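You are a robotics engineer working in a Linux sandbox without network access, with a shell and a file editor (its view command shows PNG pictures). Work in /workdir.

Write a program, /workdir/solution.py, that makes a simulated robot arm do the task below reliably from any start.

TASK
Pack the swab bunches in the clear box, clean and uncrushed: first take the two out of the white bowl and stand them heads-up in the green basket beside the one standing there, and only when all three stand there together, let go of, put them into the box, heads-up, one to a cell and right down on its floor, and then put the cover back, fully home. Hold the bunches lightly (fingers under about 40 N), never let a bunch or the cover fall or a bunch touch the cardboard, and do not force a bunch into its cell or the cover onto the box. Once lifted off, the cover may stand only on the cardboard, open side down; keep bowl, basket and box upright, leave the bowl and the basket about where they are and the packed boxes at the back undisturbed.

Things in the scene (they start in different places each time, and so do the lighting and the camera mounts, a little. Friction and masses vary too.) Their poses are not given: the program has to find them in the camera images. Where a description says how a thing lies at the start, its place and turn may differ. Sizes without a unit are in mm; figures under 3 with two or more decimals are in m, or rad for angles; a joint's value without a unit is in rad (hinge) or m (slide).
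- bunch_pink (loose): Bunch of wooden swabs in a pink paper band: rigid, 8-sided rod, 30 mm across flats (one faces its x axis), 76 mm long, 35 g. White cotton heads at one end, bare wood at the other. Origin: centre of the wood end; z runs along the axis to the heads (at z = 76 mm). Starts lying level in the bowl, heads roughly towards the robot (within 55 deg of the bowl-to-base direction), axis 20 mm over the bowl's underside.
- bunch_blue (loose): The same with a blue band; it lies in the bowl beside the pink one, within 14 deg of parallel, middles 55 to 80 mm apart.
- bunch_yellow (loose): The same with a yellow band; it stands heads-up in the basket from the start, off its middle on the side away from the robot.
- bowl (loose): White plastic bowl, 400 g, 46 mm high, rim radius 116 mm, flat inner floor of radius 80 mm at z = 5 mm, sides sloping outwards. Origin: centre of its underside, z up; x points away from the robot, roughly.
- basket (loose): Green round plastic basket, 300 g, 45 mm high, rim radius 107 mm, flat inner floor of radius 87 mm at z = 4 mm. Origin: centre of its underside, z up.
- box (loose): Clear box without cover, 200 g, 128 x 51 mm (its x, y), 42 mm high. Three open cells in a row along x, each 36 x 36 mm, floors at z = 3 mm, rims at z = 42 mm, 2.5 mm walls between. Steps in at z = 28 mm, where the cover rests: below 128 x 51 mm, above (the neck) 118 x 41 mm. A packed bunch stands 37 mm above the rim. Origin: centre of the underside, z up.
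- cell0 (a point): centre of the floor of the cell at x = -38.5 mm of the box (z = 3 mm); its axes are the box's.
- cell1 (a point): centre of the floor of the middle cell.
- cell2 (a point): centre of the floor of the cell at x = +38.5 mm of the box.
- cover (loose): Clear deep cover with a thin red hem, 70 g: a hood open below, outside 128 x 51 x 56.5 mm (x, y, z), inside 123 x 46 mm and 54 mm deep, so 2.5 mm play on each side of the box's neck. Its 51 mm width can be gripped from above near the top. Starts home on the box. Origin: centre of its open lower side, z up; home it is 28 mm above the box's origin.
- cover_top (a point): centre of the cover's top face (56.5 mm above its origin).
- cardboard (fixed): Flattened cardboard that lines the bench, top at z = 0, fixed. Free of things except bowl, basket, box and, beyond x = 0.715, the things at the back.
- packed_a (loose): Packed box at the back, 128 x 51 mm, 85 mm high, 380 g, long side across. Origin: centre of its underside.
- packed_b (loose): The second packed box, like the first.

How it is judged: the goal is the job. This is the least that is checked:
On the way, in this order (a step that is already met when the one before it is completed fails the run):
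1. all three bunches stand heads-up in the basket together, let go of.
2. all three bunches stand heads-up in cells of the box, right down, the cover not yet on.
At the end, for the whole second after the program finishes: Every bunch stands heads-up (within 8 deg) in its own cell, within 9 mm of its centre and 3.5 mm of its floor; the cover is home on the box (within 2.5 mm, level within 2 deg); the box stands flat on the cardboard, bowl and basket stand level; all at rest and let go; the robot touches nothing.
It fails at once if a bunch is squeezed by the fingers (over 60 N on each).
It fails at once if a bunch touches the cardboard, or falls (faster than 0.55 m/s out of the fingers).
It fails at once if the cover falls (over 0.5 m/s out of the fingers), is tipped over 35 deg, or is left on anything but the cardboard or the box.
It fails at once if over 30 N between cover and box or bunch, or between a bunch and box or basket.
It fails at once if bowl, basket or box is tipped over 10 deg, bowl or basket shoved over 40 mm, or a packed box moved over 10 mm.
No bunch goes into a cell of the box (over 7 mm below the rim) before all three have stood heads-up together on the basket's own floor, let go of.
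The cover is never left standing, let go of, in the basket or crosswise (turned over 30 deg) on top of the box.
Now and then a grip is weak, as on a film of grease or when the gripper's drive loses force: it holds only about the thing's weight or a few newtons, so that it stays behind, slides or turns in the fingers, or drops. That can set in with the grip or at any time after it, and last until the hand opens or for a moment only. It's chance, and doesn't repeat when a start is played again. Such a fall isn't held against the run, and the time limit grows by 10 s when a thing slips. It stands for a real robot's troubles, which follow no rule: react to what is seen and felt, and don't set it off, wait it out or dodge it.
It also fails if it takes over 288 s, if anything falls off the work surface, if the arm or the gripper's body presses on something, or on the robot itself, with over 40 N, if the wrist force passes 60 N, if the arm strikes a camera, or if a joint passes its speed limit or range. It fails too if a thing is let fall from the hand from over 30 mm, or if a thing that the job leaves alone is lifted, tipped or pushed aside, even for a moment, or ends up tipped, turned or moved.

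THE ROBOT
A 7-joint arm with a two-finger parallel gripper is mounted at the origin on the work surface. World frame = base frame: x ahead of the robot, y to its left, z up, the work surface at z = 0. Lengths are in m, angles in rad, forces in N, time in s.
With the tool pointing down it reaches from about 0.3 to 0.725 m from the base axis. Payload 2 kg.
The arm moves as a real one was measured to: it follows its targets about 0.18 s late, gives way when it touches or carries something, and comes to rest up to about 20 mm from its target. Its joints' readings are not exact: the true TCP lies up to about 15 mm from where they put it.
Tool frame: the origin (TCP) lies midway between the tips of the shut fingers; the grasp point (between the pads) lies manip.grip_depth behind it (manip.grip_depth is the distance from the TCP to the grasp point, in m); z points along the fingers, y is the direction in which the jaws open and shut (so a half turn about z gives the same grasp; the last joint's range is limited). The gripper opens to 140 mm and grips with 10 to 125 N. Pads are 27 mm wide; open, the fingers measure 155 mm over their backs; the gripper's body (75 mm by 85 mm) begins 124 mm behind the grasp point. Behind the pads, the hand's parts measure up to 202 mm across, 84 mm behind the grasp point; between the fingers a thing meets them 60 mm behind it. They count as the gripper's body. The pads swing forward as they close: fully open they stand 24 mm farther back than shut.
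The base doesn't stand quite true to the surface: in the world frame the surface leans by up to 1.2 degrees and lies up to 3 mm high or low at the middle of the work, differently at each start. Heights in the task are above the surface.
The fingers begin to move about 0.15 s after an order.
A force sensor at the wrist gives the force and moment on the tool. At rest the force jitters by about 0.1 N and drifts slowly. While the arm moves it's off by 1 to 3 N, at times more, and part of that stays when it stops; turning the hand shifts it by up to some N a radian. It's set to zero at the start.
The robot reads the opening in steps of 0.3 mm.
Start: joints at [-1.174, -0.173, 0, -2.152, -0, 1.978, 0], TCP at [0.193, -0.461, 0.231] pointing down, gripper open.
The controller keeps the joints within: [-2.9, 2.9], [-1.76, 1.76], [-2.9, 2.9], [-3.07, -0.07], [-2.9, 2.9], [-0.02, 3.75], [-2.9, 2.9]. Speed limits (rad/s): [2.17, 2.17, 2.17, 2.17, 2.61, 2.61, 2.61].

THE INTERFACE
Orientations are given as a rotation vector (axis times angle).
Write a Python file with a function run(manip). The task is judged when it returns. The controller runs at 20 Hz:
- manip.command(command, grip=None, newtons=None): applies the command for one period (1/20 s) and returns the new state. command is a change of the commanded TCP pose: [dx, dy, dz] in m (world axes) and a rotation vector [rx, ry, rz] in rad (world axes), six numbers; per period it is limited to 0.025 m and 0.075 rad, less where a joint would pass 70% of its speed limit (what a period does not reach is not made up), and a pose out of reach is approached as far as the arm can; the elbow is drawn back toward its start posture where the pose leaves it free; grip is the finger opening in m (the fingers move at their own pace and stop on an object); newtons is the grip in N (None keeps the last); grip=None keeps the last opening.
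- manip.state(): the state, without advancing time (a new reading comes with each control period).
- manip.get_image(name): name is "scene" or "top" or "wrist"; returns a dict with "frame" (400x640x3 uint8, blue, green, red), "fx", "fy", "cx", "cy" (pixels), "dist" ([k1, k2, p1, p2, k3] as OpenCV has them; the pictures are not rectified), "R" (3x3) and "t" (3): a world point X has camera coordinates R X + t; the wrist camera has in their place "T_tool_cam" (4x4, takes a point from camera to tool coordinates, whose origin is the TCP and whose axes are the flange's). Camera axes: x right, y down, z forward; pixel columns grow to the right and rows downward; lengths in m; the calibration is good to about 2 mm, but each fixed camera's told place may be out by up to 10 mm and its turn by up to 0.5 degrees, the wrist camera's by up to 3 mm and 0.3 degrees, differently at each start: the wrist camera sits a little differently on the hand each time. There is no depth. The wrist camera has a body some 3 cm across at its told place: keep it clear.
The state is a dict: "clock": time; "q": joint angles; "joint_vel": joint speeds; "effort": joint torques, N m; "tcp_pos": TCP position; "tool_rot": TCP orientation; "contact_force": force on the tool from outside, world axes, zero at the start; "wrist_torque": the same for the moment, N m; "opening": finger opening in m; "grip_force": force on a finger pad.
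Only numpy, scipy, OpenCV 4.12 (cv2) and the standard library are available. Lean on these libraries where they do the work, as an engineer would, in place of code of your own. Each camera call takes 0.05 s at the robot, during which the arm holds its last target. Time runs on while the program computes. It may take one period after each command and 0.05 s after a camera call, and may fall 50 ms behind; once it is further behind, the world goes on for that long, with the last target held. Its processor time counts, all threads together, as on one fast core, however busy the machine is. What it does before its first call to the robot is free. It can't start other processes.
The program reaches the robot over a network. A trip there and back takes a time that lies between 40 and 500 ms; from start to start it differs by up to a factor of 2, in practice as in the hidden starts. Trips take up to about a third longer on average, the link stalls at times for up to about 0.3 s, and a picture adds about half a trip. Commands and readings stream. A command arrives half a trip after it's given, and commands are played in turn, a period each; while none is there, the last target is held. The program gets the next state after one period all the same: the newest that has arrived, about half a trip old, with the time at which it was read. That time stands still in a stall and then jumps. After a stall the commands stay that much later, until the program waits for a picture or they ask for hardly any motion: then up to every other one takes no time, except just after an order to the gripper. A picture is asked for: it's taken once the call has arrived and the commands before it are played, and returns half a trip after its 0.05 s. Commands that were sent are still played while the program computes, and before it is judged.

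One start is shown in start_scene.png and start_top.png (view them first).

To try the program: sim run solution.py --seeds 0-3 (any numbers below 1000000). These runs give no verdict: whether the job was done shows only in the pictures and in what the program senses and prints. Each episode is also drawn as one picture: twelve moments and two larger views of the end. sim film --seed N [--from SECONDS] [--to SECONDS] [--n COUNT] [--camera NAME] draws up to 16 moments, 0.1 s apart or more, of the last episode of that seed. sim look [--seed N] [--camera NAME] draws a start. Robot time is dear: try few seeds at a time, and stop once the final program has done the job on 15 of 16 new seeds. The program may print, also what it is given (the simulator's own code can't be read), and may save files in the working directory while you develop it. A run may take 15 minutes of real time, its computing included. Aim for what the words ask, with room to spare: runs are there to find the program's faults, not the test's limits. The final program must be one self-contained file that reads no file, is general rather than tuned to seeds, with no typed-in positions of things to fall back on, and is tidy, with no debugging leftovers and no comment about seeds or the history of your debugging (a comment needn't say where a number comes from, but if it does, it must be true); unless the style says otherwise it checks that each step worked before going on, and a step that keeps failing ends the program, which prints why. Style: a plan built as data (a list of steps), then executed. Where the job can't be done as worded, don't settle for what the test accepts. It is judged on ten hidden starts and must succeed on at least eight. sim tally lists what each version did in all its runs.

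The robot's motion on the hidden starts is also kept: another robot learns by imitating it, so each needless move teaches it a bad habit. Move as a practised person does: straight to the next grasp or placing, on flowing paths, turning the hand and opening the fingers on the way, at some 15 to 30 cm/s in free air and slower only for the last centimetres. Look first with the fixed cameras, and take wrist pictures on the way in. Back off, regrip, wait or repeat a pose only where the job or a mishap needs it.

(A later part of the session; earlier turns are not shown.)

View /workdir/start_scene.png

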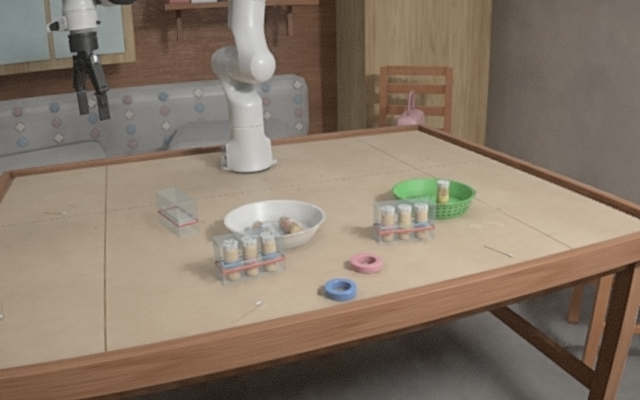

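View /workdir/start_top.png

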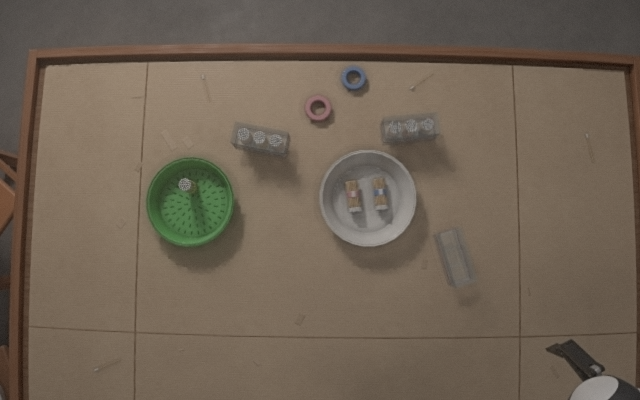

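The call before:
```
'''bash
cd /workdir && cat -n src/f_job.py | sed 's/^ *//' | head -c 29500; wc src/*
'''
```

```text
1	# ---------------------------------------------------------------- the job
2	
3	GRIP_NEWTONS = 22.0
4	BUNCH_OPENING, COVER_OPENING = 0.048, 0.072
5	GRIP_DEPTH = 0.024              # how far the fingertips reach down a standing bunch or the cover
6	FIRST_LOOK = 0.035              # how far a thing may be from where the top camera saw it
7	PICTURE_AGE = 0.07              # a picture is this much older than the state read after it
8	SEEN = 0.4                      # least quality of a fit that counts
9	CELLS = (1, 0, -1)              # far to near, so that the wrist camera sees the next one
10	AIM_OFF = 0.0015 * np.array([(0, 0), (0, 0), (1, 1), (-1, -1), (1, -1), (-1, 1)])   # per attempt
11	ATTEMPTS = len(AIM_OFF)
12	# Ways to grip a lying bunch: penalty (s), the hand's tilt (degrees), camera on the far side.
13	LYING_GRASPS = ((0, 25, False), (0.4, 20, False), (1.8, 15, False), (2, 38, False),
14	                (3, 42, True), (10, 0, False), (10, 0, True))
15	
16	LOOSE, IN_BASKET, IN_CELL, IN_HAND, ON_BOX, PARKED = (
17	    "loose", "in the basket", "in a cell", "in the hand", "on the box", "parked")
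18	
19	
20	class Thing:
21	    """A bunch or the cover."""
22	
23	    def __init__(self, name, T, place, width, model, hull):
24	        self.name, self.pose, self.place = name, T, place
25	        self.width, self.model, self.hull = width, model, hull
26	        self.cell = None                # which cell a packed bunch is in
27	        self.flats = None               # heading of a flat of a standing bunch, if known
28	        self.fallen = False             # it has had a mishap and may lie anyhow
29	        self.picked_lying = False
30	        self.awkward = False            # it cannot be stood up the way it is held
31	        self.taken_from = None          # its pose and place when it was last gripped
32	
33	    def __str__(self):
34	        return self.name
35	
36	    @property
37	    def body(self):
38	        return apply(self.pose, self.hull)
39	
40	
41	def new_bunch(T, place):
42	    return Thing("the bunch", T, place, 2 * BUNCH_RADIUS, bunch_model, BUNCH_HULL)
43	
44	
45	def in_jaws(T):
46	    """A pose in the tool frame, squared up and centred as the shut jaws force it to be."""
47	    return pose((T[0, 3], 0, T[2, 3]), (0, np.arctan2(T[0, 2], T[2, 2]), 0))
48	
49	
50	class Job:
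51	    """What is known of the scene, and the steps that change it.
52	
53	    Poses are kept as the arm's joint readings put them. As their error changes with the arm's
54	    posture, each thing is measured again from just above before the hand goes in.
55	    """
56	
57	    def __init__(self, manip):
58	        self.manip, self.arm = manip, Arm(manip)
59	        self.arm.watch = self.watch_grip
60	        top, wrist = manip.get_image("top"), manip.get_image("wrist")
61	        self.top_lens, self.wrist_lens = Lens(top), Lens(wrist)
62	        self.mount = wrist_mount(self.wrist_lens, wrist, self.arm.state["opening"])
63	        self.lean = np.eye(4)           # how the bench leans
64	        self.top_error = None           # how far off the top camera sees things, once known
65	        self.held = self.in_hand = None
66	        self.missing = None             # a thing that has to be searched for
67	        self.attempt = 0                # how often the running step has failed before
68	        self.upset = False              # there has been a mishap since the box was last seen
69	        self.all_stood = self.cells_checked = self.done = False
70	
71	        view = self.top_view(top)
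72	        self.bowl, self.basket = find_dishes(view)
73	        boxes = sorted(find_boxes(view, self.dish_bodies(), 3), key=lambda T: T[0, 3])
74	        if not boxes or boxes[0][0, 3] > BACK:
75	            raise GiveUp("the top camera does not show the box")
76	        self.box = fit(view, shut_box_model, boxes[0], ON_BENCH, 0.012, self.dish_bodies()).pose
77	        self.packed = boxes[1:]
78	        self.cover = Thing("the cover", shifted(self.box, BOX_STEP * UP), ON_BOX,
79	                           2 * BOX_HALF[1], cover_model, COVER_HULL)
80	        hide = [apply(T, SHUT_BOX_HULL) for T in (self.box, *self.packed)]
81	        self.bunches = [new_bunch(T, IN_BASKET) if stands(T) else new_bunch(heads_inward(T), LOOSE)
82	                        for T in find_bunches(view, self.bowl, self.basket, hide)[:3]]
83	        if len(self.bunches) < 3:
84	            raise GiveUp("the top camera does not show three bunches")
85	
86	    # ---- what is known
87	
88	    def those(self, place):
89	        return [bunch for bunch in self.bunches if bunch.place == place]
90	
91	    def free_cells(self):
92	        return [cell for cell in CELLS if all(b.cell != cell for b in self.those(IN_CELL))]
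93	
94	    def flat(self, position, yaw):
95	        """Pose of a thing that stands flat on the leaning bench."""
96	        return shifted(self.lean @ upright((0, 0, 0), yaw), position)
97	
98	    def cell_pose(self, cell):
99	        return self.box @ pose((CELL_PITCH * cell, 0, CELL_FLOOR))
100	
101	    def dish_bodies(self):
102	        return [apply(self.bowl, BOWL_HULL), apply(self.basket, BASKET_HULL)]
103	
104	    def posts(self):
105	        """Everything that stands up from the bench, as cylinders."""
106	        posts = [post for T in self.packed for post in box_posts(T, 0.09)]
107	        posts += box_posts(self.box, 0.085 if self.those(IN_CELL) else BOX_RIM)
108	        posts += box_posts(self.cover.pose, self.cover.pose[2, 3] + COVER_HEIGHT)
109	        posts += rim_posts(self.bowl, BOWL_RADIUS) + rim_posts(self.basket, BASKET_RADIUS)
110	        return posts + [(*b.pose[:2, 3], BUNCH_RADIUS + 0.012, 0.085) for b in self.those(IN_BASKET)]
111	
112	    def lose(self, thing, why):
113	        self.missing = thing
114	        raise Mishap(f"{thing} {why}")
115	
116	    # ---- seeing
117	
118	    def top_view(self, shot):
119	        from_world = np.eye(4)
120	        from_world[:3, :3], from_world[:3, 3] = shot["R"], shot["t"]
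121	        error = np.zeros(3) if self.top_error is None else self.top_error
122	        return View(self.top_lens, shot["frame"], shifted(inverse(from_world), -error))
123	
124	    def register(self, box):
125	        """The wrist camera has shown where the box really is: move everything else along."""
126	        self.top_error, self.box = (self.box - box)[:3, 3], box
127	        self.lean = pose(rotvec=np.cross(UP, box[:3, 2]))
128	        self.bowl, self.basket, *self.packed = (shifted(T, -self.top_error)
129	                                                for T in (self.bowl, self.basket, *self.packed))
130	        for bunch in self.bunches:
131	            bunch.pose = shifted(bunch.pose, -self.top_error)
132	
133	    def look(self):
134	        """A wrist picture, with the hand masked out."""
135	        frame = self.manip.get_image("wrist")["frame"]
136	        state = self.arm.state = self.manip.state()
137	        tool = self.arm.pose_before(PICTURE_AGE)
138	        view = View(self.wrist_lens, frame, tool @ self.mount)
139	        view.hidden |= view.cover([apply(tool, part) for part in hand_hulls(state["opening"])])
140	        return view
141	
142	    def measure_dish(self, view, dish, model):
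143	        """Find a dish in the wrist picture, and move the bunches in it along."""
144	        result = fit(view, model, self.flat(dish[:3, 3], 0), (0.006, 0.006, 0.005, 0.008, 0.008, 1e-4),
145	                     0.022, [self.held.body] if self.held else [])
146	        if result.quality < 0.3:
147	            return dish
148	        for bunch in self.those(LOOSE) + self.those(IN_BASKET):
149	            if norm(middle_of(bunch.pose)[:2] - dish[:2, 3]) < BASKET_RADIUS:
150	                bunch.pose = shifted(bunch.pose, result.pose[:3, 3] - dish[:3, 3])
151	        return result.pose
152	
153	    def measure_box(self, view):
154	        """The open box is faint, so the picture counts in full only if it has been shoved."""
155	        hide = [bunch.body for bunch in self.those(IN_CELL) + self.those(IN_HAND)]
156	        spread = (0.003, 0.003, 3e-4, 5e-4, 5e-4, 0.015)
157	        result, share = fit(view, open_box_model, self.box, spread, 0, hide), 0.35
158	        if self.upset:
159	            shoved = max((fit(view, open_box_model, self.box @ upright((0, 0, 0), turn), spread,
160	                              0.015, hide) for turn in (0, -0.06, 0.06, -0.12, 0.12)),
161	                         key=lambda f: f.quality)
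162	            result = shoved if shoved.quality > result.quality + 0.08 else result
163	            if self.attempt or norm(twist(self.box, result.pose) * LEVER) > 0.003:
164	                share = 1.0
165	        if result.quality > 0.5:
166	            self.box, self.upset = moved(self.box, share * twist(self.box, result.pose)), False
167	            for bunch in self.those(IN_CELL):
168	                bunch.pose = self.cell_pose(bunch.cell)
169	
170	    def measure_held(self, view):
171	        """See how the thing sits between the fingers; it may have slid or turned."""
172	        thing, tool = self.held, view.eye @ inverse(self.mount)
173	
174	        def likeness(T):
175	            colours = 0.7 if thing is self.cover else bunch_colours(view, T)
176	            return (colours + best_shift(view, thing.model, T, 0, view.hidden).quality) / 2
177	        # A hanging bunch can only slide along itself, which shows when it touches down.
178	        hanging = thing is not self.cover and not thing.picked_lying
179	        spread = np.array((7e-4, 2e-4, 0.002, 0.002, 0.004, 0.002) if hanging else
180	                          (0.002, 3e-4, 0.002, 0.003, 0.015, 0.002))
181	        seen = fit(view, thing.model, tool @ self.in_hand, spread).pose
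182	        if not hanging and (self.attempt or likeness(seen) < 0.85):
183	            pads, most = pose((0, 0, -0.012)), 102 if thing.picked_lying else 18
184	            guesses = [(tool @ pads @ pose(rotvec=(0, turn, 0)) @ inverse(pads) @ self.in_hand
185	                        @ pose(slide * UP), 4 * abs(slide))
186	                       for turn in np.radians(np.arange(-most, most + 1, 6))
187	                       for slide in np.arange(-0.024, 0.025, 0.004)]
188	            guesses.sort(key=lambda guess: guess[1] - likeness(guess[0]))
189	            options = [(fit(view, thing.model, T, spread).pose, penalty + 0.03)
190	                       for T, penalty in guesses[:5]] + [(seen, 0.0)]
191	            seen = max(options, key=lambda option: likeness(option[0]) - option[1])[0]
192	        self.in_hand, thing.pose = inverse(tool) @ seen, seen
193	
194	    # ---- moving and gripping
195	
196	    def travel(self, target, height, rise=0.03, opening=None):
197	        """Rise straight by `rise`, swing over at `height` and come down to the target.
198	
199	        The fingers go to `opening` on the way, once they are clear of what they have let go.
200	        """
201	        arm, now = self.arm, self.arm.goal
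202	        near = apart(now, target) < 0.02 and norm(twist(now, target)[3:]) < 0.2
203	        height = target[2, 3] if near else max(height, target[2, 3])
204	        climb, strokes = height - now[2, 3], []
205	        if climb > 0.005:
206	            strokes.append(Stroke(at_height(now, height), LIFT))
207	        swing = [at_height(target, height)]
208	        if not near and np.isinf(effort_of(arm.q, [at_height(now, height)] + swing)):
209	            swing.insert(0, detour(now, swing[0]))
210	        strokes += [Stroke(T, CRUISE, blend) for T, blend in zip(swing, (max(climb - rise, 0), 0.04))]
211	        if height - target[2, 3] > 0.001:
212	            strokes.append(Stroke(target, NEAR, 0.08))
213	
214	        def order_fingers():
215	            shut = arm.state["opening"] < BUNCH_RADIUS
216	            if opening and (shut or arm.pose[2, 3] > min(now[2, 3] + rise, height - 0.01)):
217	                arm.set_fingers(opening)
218	        arm.follow(strokes, order_fingers)
219	        if opening:
220	            self.open_fingers(opening, 0.003)
221	
222	    def line_up(self, tool, up):
223	        """The stroke that brings the hand, at its present height, in line above `tool`."""
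224	        return Stroke(shifted(tool, up * ((self.arm.goal[:3, 3] - tool[:3, 3]) @ up)), 0.08)
225	
226	    def watch_grip(self):
227	        thing = self.held
228	        if thing and self.arm.state["opening"] < thing.width - 0.008:
229	            thing.pose, self.held = self.arm.pose @ self.in_hand, None
230	            self.arm.brake()
231	            if apart(thing.pose, thing.taken_from[0]) > 0.03:
232	                self.lose(thing, "has slipped out of the fingers")
233	            thing.pose, thing.place = thing.taken_from
234	            thing.fallen = thing.fallen or thing is self.cover
235	            raise Mishap(f"{thing} has stayed behind")
236	
237	    def take(self, thing, grasp):
238	        """Come down on a thing that has just been seen, and grip it."""
239	        arm = self.arm
240	        if arm.follow_to_contact([self.line_up(grasp, UP), Stroke(grasp, 0.09, 0.015)]):
241	            self.lose(thing, "was struck by the fingers on their way down")
242	        opening = arm.state["opening"]
243	        arm.set_fingers(0.0, GRIP_NEWTONS)
244	        arm.wait(1.0, lambda: arm.state["grip_force"] > 0.5 * GRIP_NEWTONS)
245	        arm.wait(PERIOD)
246	        if abs(arm.state["opening"] - thing.width) > 0.005 \
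247	                or arm.state["grip_force"] < 0.4 * GRIP_NEWTONS:
248	            self.open_fingers(opening)
249	            raise Mishap(f"the fingers have no good hold of {thing}")
250	        arm.stay()
251	        thing.taken_from, thing.awkward = (thing.pose, thing.place), False
252	        self.in_hand = in_jaws(inverse(arm.pose) @ thing.pose)
253	        self.held, thing.place, thing.pose = thing, IN_HAND, arm.pose @ self.in_hand
254	
255	    def tool_for(self, T):
256	        """The tool pose that puts the held thing at T."""
257	        return T @ inverse(self.in_hand)
258	
259	    def facing(self, T):
260	        """T or its half turn, whichever the held thing is nearer to."""
261	        return T if T[:3, 0] @ (self.arm.goal @ self.in_hand)[:3, 0] > 0 else half_turned(T)
262	
263	    def aim(self, T):
264	        """Where to steer the held thing for T on the box: a little aside once that has failed."""
265	        return self.facing(T @ pose((*AIM_OFF[self.attempt], 0)))
266	
267	    def lower(self, target, slow_from, tolerance):
268	        """Lower the held thing until it touches. True if that is at most `tolerance` too high."""
269	        arm, up = self.arm, self.lean[:3, 2]
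270	
271	        def gap():
272	            return ((arm.pose @ self.in_hand)[:3, 3] - target[:3, 3]) @ up
273	        tool = self.tool_for(target)
274	        strokes = [self.line_up(tool, up), Stroke(shifted(tool, slow_from * up), 0.065, 0.015),
275	                   Stroke(shifted(tool, -0.025 * up), CREEP, 0.006)]
276	        touched = arm.follow_to_contact(strokes, tool[2, 3] + slow_from, 0.4)
277	        if not touched or gap() > tolerance:
278	            self.measure_held(self.look())
279	        if touched and 0.006 < gap() <= tolerance:      # it may only have brushed something
280	            touched = arm.follow_to_contact(strokes[-1:], np.inf, 0.4)
281	        return gap() <= tolerance and (touched or gap() > -0.01)
282	
283	    def open_fingers(self, opening, within=0.012):
284	        self.arm.set_fingers(opening)
285	        if not self.arm.wait(3.0, lambda: self.arm.state["opening"] > opening - within):
286	            raise GiveUp("the fingers do not open")
287	
288	    def let_go(self, place):
289	        thing, self.held = self.held, None
290	        thing.pose, thing.place = self.arm.pose @ self.in_hand, place
291	        if thing is self.cover and thing.pose[:3, 0] @ self.box[:3, 0] < 0:
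292	            thing.pose = half_turned(thing.pose)
293	        self.open_fingers(thing.width + 0.02)
294	
295	    # ---- steps: the cover
296	
297	    def pick_cover(self):
298	        cover, rough = self.cover, self.top_error is None or self.cover.fallen
299	        grip = pose((0, 0, COVER_HEIGHT - GRIP_DEPTH), (np.pi, 0, 0))
300	        self.travel(shifted(cover.pose @ grip, (0.07 if rough else 0.055) * UP), TRAVEL_EMPTY,
301	                    opening=COVER_OPENING)
302	        self.sight_cover(rough)
303	        if self.top_error is None:
304	            self.register(cover.pose @ pose(-BOX_STEP * UP))
305	        self.take(cover, cover.pose @ grip)
306	
307	    def sight_cover(self, rough):
308	        cover, tilt = self.cover, 0.02 if rough else 0.003
309	        result = fit(self.look(), cover_model, cover.pose, (0.01, 0.01, 0.01, tilt, tilt, 0.1),
310	                     FIRST_LOOK if rough else 0.015)
311	        if result.quality < (SEEN if self.attempt else SEEN + 0.15):
312	            self.lose(cover, "is not where it was")
313	        cover.pose, cover.fallen = result.pose, False
314	
315	    def cover_stands_at(self, height, tolerance):
316	        """Whether the cover is level and that far above the bench."""
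317	        T = inverse(self.box) @ self.cover.pose
318	        return abs(T[2, 3] - height) < tolerance and T[2, 2] > np.cos(0.06)
319	
320	    def parking_spot(self):
321	        """The free patch of cardboard that is nearest to the box."""
322	        posts = [(*self.bowl[:2, 3], BOWL_RADIUS, 1), (*self.basket[:2, 3], BASKET_RADIUS, 1),
323	                 *(post for T in (self.box, *self.packed) for post in box_posts(T, 1)),
324	                 *((*middle_of(bunch.pose)[:2], 0.045, 1) for bunch in self.those(LOOSE))]
325	        for distance in np.arange(0.1, 0.3, 0.02):
326	            spots = []
327	            for angle in np.radians(np.arange(0, 360, 15)):
328	                T = self.box @ pose(distance * level(angle))
329	                spheres = np.array([(x, y, 0, r) for x, y, r, _ in box_posts(T, 0)])
330	                if 0.36 < norm(T[:2, 3]) < 0.68 and T[0, 3] > 0.25 and abs(T[1, 3]) < 0.5 \
331	                        and spheres[:, 0].max() < BACK - 0.05 and clearance(spheres, posts) > 0.035:
332	                    spots.append(T)
333	            if spots:
334	                return min(spots, key=lambda T: apart(T, self.basket))
335	        raise GiveUp("there is no room on the cardboard for the cover")
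336	
337	    def park_cover(self):
338	        spot = self.facing(self.parking_spot())
339	        above_box = 0.11 if self.those(IN_CELL) else 0.075
340	        self.travel(self.tool_for(shifted(spot, 0.045 * UP)), self.tool_for(spot)[2, 3] + above_box,
341	                    rise=above_box - 0.052)
342	        self.measure_held(self.look())
343	        if not self.lower(spot, 0.012, 0.008):
344	            raise Mishap("the cover does not come down on the cardboard")
345	        self.let_go(PARKED)
346	
347	    def shut_box(self):
348	        def home():
349	            return self.aim(self.box @ pose(BOX_STEP * UP))
350	        over = self.tool_for(shifted(home(), 0.066 * UP))
351	        self.travel(over, over[2, 3] + 0.012, rise=0.07)
352	        self.measure_held(self.look())
353	        if not self.lower(home(), BOX_RIM - BOX_STEP + 0.015, 0.005):
354	            self.cells_checked = self.attempt % 2 == 0  # else set it down and see the box again
355	            raise Mishap("the cover does not go home")
356	        self.let_go(ON_BOX)
357	
358	    def check_shut(self):
359	        self.travel(self.box @ pose((0, 0, 0.123), (np.pi, 0, 0)), 0.123, opening=COVER_OPENING)
360	        self.sight_cover(True)
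361	        if not self.cover_stands_at(BOX_STEP, 0.005):
362	            self.cover.place = LOOSE
363	            raise Mishap("the cover is not home")
364	        self.done = True
365	
366	    # ---- steps: from lying to standing
367	
368	    def pick_lying(self, bunch):
369	        """Grip near the heads with the hand leaning over them, so that it is above them after."""
370	        def grasp(tilt, flip):
371	            depth = 0.0135 - PAD_HALF_WIDTH * np.sin(tilt)      # the pads just clear the floor
372	            tool = hand(apply(bunch.pose, 0.054 * UP) - depth * UP, heading(-bunch.pose[:, 2]), tilt)
373	            return half_turned(tool) if flip else tool
374	
375	        def over(tool):
376	            return shifted(tool, 0.075 * UP + 0.02 * level(heading(bunch.pose[:, 2])))
377	        posts, options = self.posts(), []
378	        for penalty, tilt, flip in LYING_GRASPS:
379	            way = np.radians(tilt), flip
380	            penalty += 500 * max(0.0, 0.004 - hand_clearance(grasp(*way), posts))
381	            options.append((penalty, [over(grasp(*way)), grasp(*way)], way))
382	        way = easiest(self.arm.q, sorted(options, key=lambda o: o[0]), 7 if bunch.fallen else 3)
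383	        self.travel(over(grasp(*way)), TRAVEL_EMPTY, opening=BUNCH_OPENING)
384	
385	        view, floor = self.look(), floor_under(middle_of(bunch.pose), self.bowl, self.basket)
386	        if floor == BOWL_FLOOR:
387	            self.bowl = self.measure_dish(view, self.bowl, bowl_model)
388	        elif floor == BASKET_FLOOR:
389	            self.basket = self.measure_dish(view, self.basket, basket_model)
390	        model = headless_bunch_model if floor == BOWL_FLOOR else bunch_model
391	        spread = (0.004, 0.005, 0.005, 0.15, 0.08, 0.001) if bunch.fallen else \
392	            (5e-4, 0.005, 0.005, 0.1, 0.005, 0.001)
393	        result = fit(view, model, bunch.pose, spread, 0.015 if floor else FIRST_LOOK)
394	        if result.quality < SEEN - 0.1:
395	            self.lose(bunch, "is not where it was")
396	        bunch.pose = result.pose
397	        if bunch.fallen and floor == BOWL_FLOOR \
398	                and heads_grain(view, end_for_end(bunch.pose)) > 2 * heads_grain(view, bunch.pose):
399	            bunch.pose = end_for_end(bunch.pose)
400	            raise Mishap("the bunch has its heads at the other end")
401	        bunch.picked_lying = True
402	        self.take(bunch, grasp(*way))
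403	
404	    def basket_spot(self):
405	        """Where, and from which side, to stand the held bunch: its pose in the basket's frame."""
406	        others = [bunch.pose for bunch in self.those(IN_BASKET)]
407	        strewn = [apply(bunch.pose, z * UP) for bunch in self.those(LOOSE) for z in (0.01, 0.066)]
408	        first = heading(others[0][:2, 3] - self.basket[:2, 3]) if others else 0.0
409	        spots = [apply(self.basket, 0.045 * level(first + k * np.pi / 6) + BASKET_FLOOR * UP)
410	                 for k in range(12)]
411	        gaps = [min([norm((spot - point)[:2]) for point in [T[:3, 3] for T in others] + strewn]
412	                    + [1 if others else 0.074]) for spot in spots]
413	        posts, now, options = self.posts(), self.arm.goal, []
414	        for spot, gap in zip(spots, gaps):
415	            if gap < min(0.06, max(gaps) - 0.01):
416	                continue
417	            for yaw in np.radians(np.arange(0, 360, 15)):
418	                tool = self.tool_for(self.flat(spot, yaw))
419	                room = hand_clearance(tool, posts)
420	                if room > -0.003:
421	                    penalty = 40 * abs(gap - 0.074) + np.interp(room, (-0.003, 0.006, 0.02), (6, 1, 0))
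422	                    if len(others) == 1:        # leave the side nearer the hand to the next bunch
423	                        penalty += 15 * (0.045 - (spot - self.basket[:3, 3]) @ tool[:3, 2])
424	                    back = hand(spot + TRAVEL * UP, heading(spot))
425	                    turning = norm(sweep(now, tool)[3:]) + norm(sweep(tool, back)[3:])
426	                    options.append((penalty + turning / TURN_RATE, penalty,
427	                                    [at_height(tool, TRAVEL), tool, back], (spot, yaw)))
428	        options.sort(key=lambda option: option[0])
429	        self.held.awkward = True        # unless one of the options is within reach
430	        spot, yaw = easiest(self.arm.q, [option[1:] for option in options], 6)
431	        self.held.awkward = False
432	        return shifted(self.flat(spot, yaw), -self.basket[:3, 3])
433	
434	    def stand_in_basket(self):
435	        bunch, spot = self.held, self.basket_spot()
436	        self.travel(self.tool_for(shifted(spot, self.basket[:3, 3] + 0.05 * UP)), TRAVEL)
437	        view = self.look()
438	        self.measure_held(view)
439	        self.basket = self.measure_dish(view, self.basket, basket_model)
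440	        target = shifted(spot, self.basket[:3, 3])
441	        if norm(twist(self.arm.goal, self.tool_for(target))[3:]) > 0.25:
442	            raise Mishap("the bunch has turned in the fingers")
443	        if not self.lower(target, 0.014, 0.012):
444	            raise Mishap("the bunch does not come down on the basket's floor")
445	        self.let_go(IN_BASKET)
446	        bunch.flats, bunch.fallen = heading(target[:, 0]), False
447	
448	    def lay_in_bowl(self):
449	        """Lay the held bunch down with its heads toward the robot, for a better grip."""
450	        bunch, options = self.held, []
451	        others = [(*apply(other.pose, z * UP)[:2], BUNCH_RADIUS, 1)
452	                  for other in self.those(LOOSE) for z in (0.01, 0.038, 0.066)] + [(0, 0, 0, 1)]
453	        for middle in apply(self.bowl, ring(0.035, BOWL_FLOOR + BUNCH_RADIUS, 8)):
454	            for turn in (0, 0.5, -0.5, 1, -1):
455	                T = lying(middle, heading(-middle) + turn)
456	                T = T if self.tool_for(T)[2, 2] < 0 else half_turned(T)
457	                room = clearance(np.array([(*apply(T, z * UP), BUNCH_RADIUS) for z in (0.01, 0.066)]),
458	                                 others)
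459	                options.append((abs(turn) + 500 * max(0.0, 0.02 - room),
460	                                [at_height(self.tool_for(T), TRAVEL), self.tool_for(T)], T))
461	        spot = easiest(self.arm.q, sorted(options, key=lambda option: option[0]), 3)
462	        self.travel(self.tool_for(shifted(spot, 0.05 * UP)), TRAVEL)
463	        if not self.lower(spot, 0.014, 0.02):
464	            raise Mishap("the bunch does not come down in the bowl")
465	        self.let_go(LOOSE)
466	        bunch.pose, bunch.fallen, bunch.awkward = lying(middle_of(spot), heading(spot[:, 2])), False, False
467	
468	    # ---- steps: from the basket to the box
469	
470	    def pick_standing(self, bunch=None):
471	        """Take the farthest bunch of the basket, from where the camera sees the others too."""
472	        bunch = bunch or max(self.those(IN_BASKET), key=lambda b: norm(b.pose[:2, 3]))
473	        yaw = heading(bunch.pose[:, 3])
474	        if self.all_stood:
475	            yaw += wrap(heading(self.box[:, 0]) - heading(self.box[:, 3])) / 2
476	        if bunch.flats is not None:
477	            yaw += wrap(bunch.flats - yaw, np.pi / 4)
478	
479	        def grasp():
480	            return self.flat(bunch.pose[:3, 3], yaw) \
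481	                @ pose((0, 0, BUNCH_LENGTH - GRIP_DEPTH), (np.pi, 0, 0))
482	        self.travel(shifted(grasp(), 0.065 * UP), TRAVEL_EMPTY, opening=BUNCH_OPENING + 0.004)
483	        view, in_basket = self.look(), bunch.place == IN_BASKET
484	        self.basket = self.measure_dish(view, self.basket, basket_model)
485	        for other in self.those(IN_BASKET) if in_basket and not self.all_stood else [bunch]:
486	            result = fit(view, heads_model, self.flat(other.pose[:3, 3], 0),
487	                         (0.005, 0.005, 5e-4, 1e-3, 1e-3, 1e-3), 0.018 if in_basket else FIRST_LOOK)
488	            if result.quality < SEEN - 0.05 or not shows_heads(view, result.pose):
489	                self.lose(other, "does not stand where it did")
490	            other.pose = result.pose
491	        self.all_stood = self.all_stood or len(self.those(IN_BASKET)) == 3
492	        bunch.picked_lying = False
493	        self.take(bunch, grasp())
494	
495	    def put_in_cell(self, cell):
496	        def seat():
497	            return self.aim(self.cell_pose(cell))
498	        bunch = self.held
499	        self.travel(self.tool_for(shifted(seat(), 0.09 * UP)), TRAVEL)
500	        view = self.look()
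501	        self.measure_held(view)
502	        self.measure_box(view)
503	        if not self.lower(seat(), BOX_RIM + 0.008, GRIP_DEPTH):
504	            raise Mishap("the bunch does not go down into its cell")
505	        self.let_go(IN_CELL)
506	        bunch.cell = cell
507	
508	    def check_cells(self):
509	        self.travel(self.box @ pose((-CELL_PITCH, 0, TRAVEL_EMPTY), (np.pi, 0, 0)), TRAVEL_EMPTY)
510	        view = self.look()
511	        self.measure_box(view)
512	        for bunch in self.bunches:
513	            if not shows_heads(view, self.cell_pose(bunch.cell)):
514	                self.lose(bunch, "does not show in its cell")
515	        self.cells_checked = True
516	
517	    # ---- steps: finding what has gone missing
518	
519	    def search_cover(self):
520	        """Look down on where it was lost: it may stand turned, tilted or caught up on the box."""
521	        cover = self.cover
522	        below = self.flat([*cover.pose[:2, 3], self.box[2, 3]], heading(self.box[:, 0]))
523	        self.travel(below @ pose((*(30 * AIM_OFF[self.attempt]), 0.19), (np.pi, 0, 0)), 0.19,
524	                    opening=COVER_OPENING)
525	        view = self.look()
526	        guesses = [best_shift(view, cover_model, below @ pose(height * UP, (0, 0, turn)), 0.08,
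527	                              view.hidden)
528	       103   363  2568 src/a_head.py
  211  1248  9915 src/b_arm.py
  367  2215 17799 src/c_vision.py
  114   605  4972 src/d_survey.py
   89   521  3752 src/e_reach.py
  639  3698 33103 src/f_job.py
 1523  8650 72109 total
```

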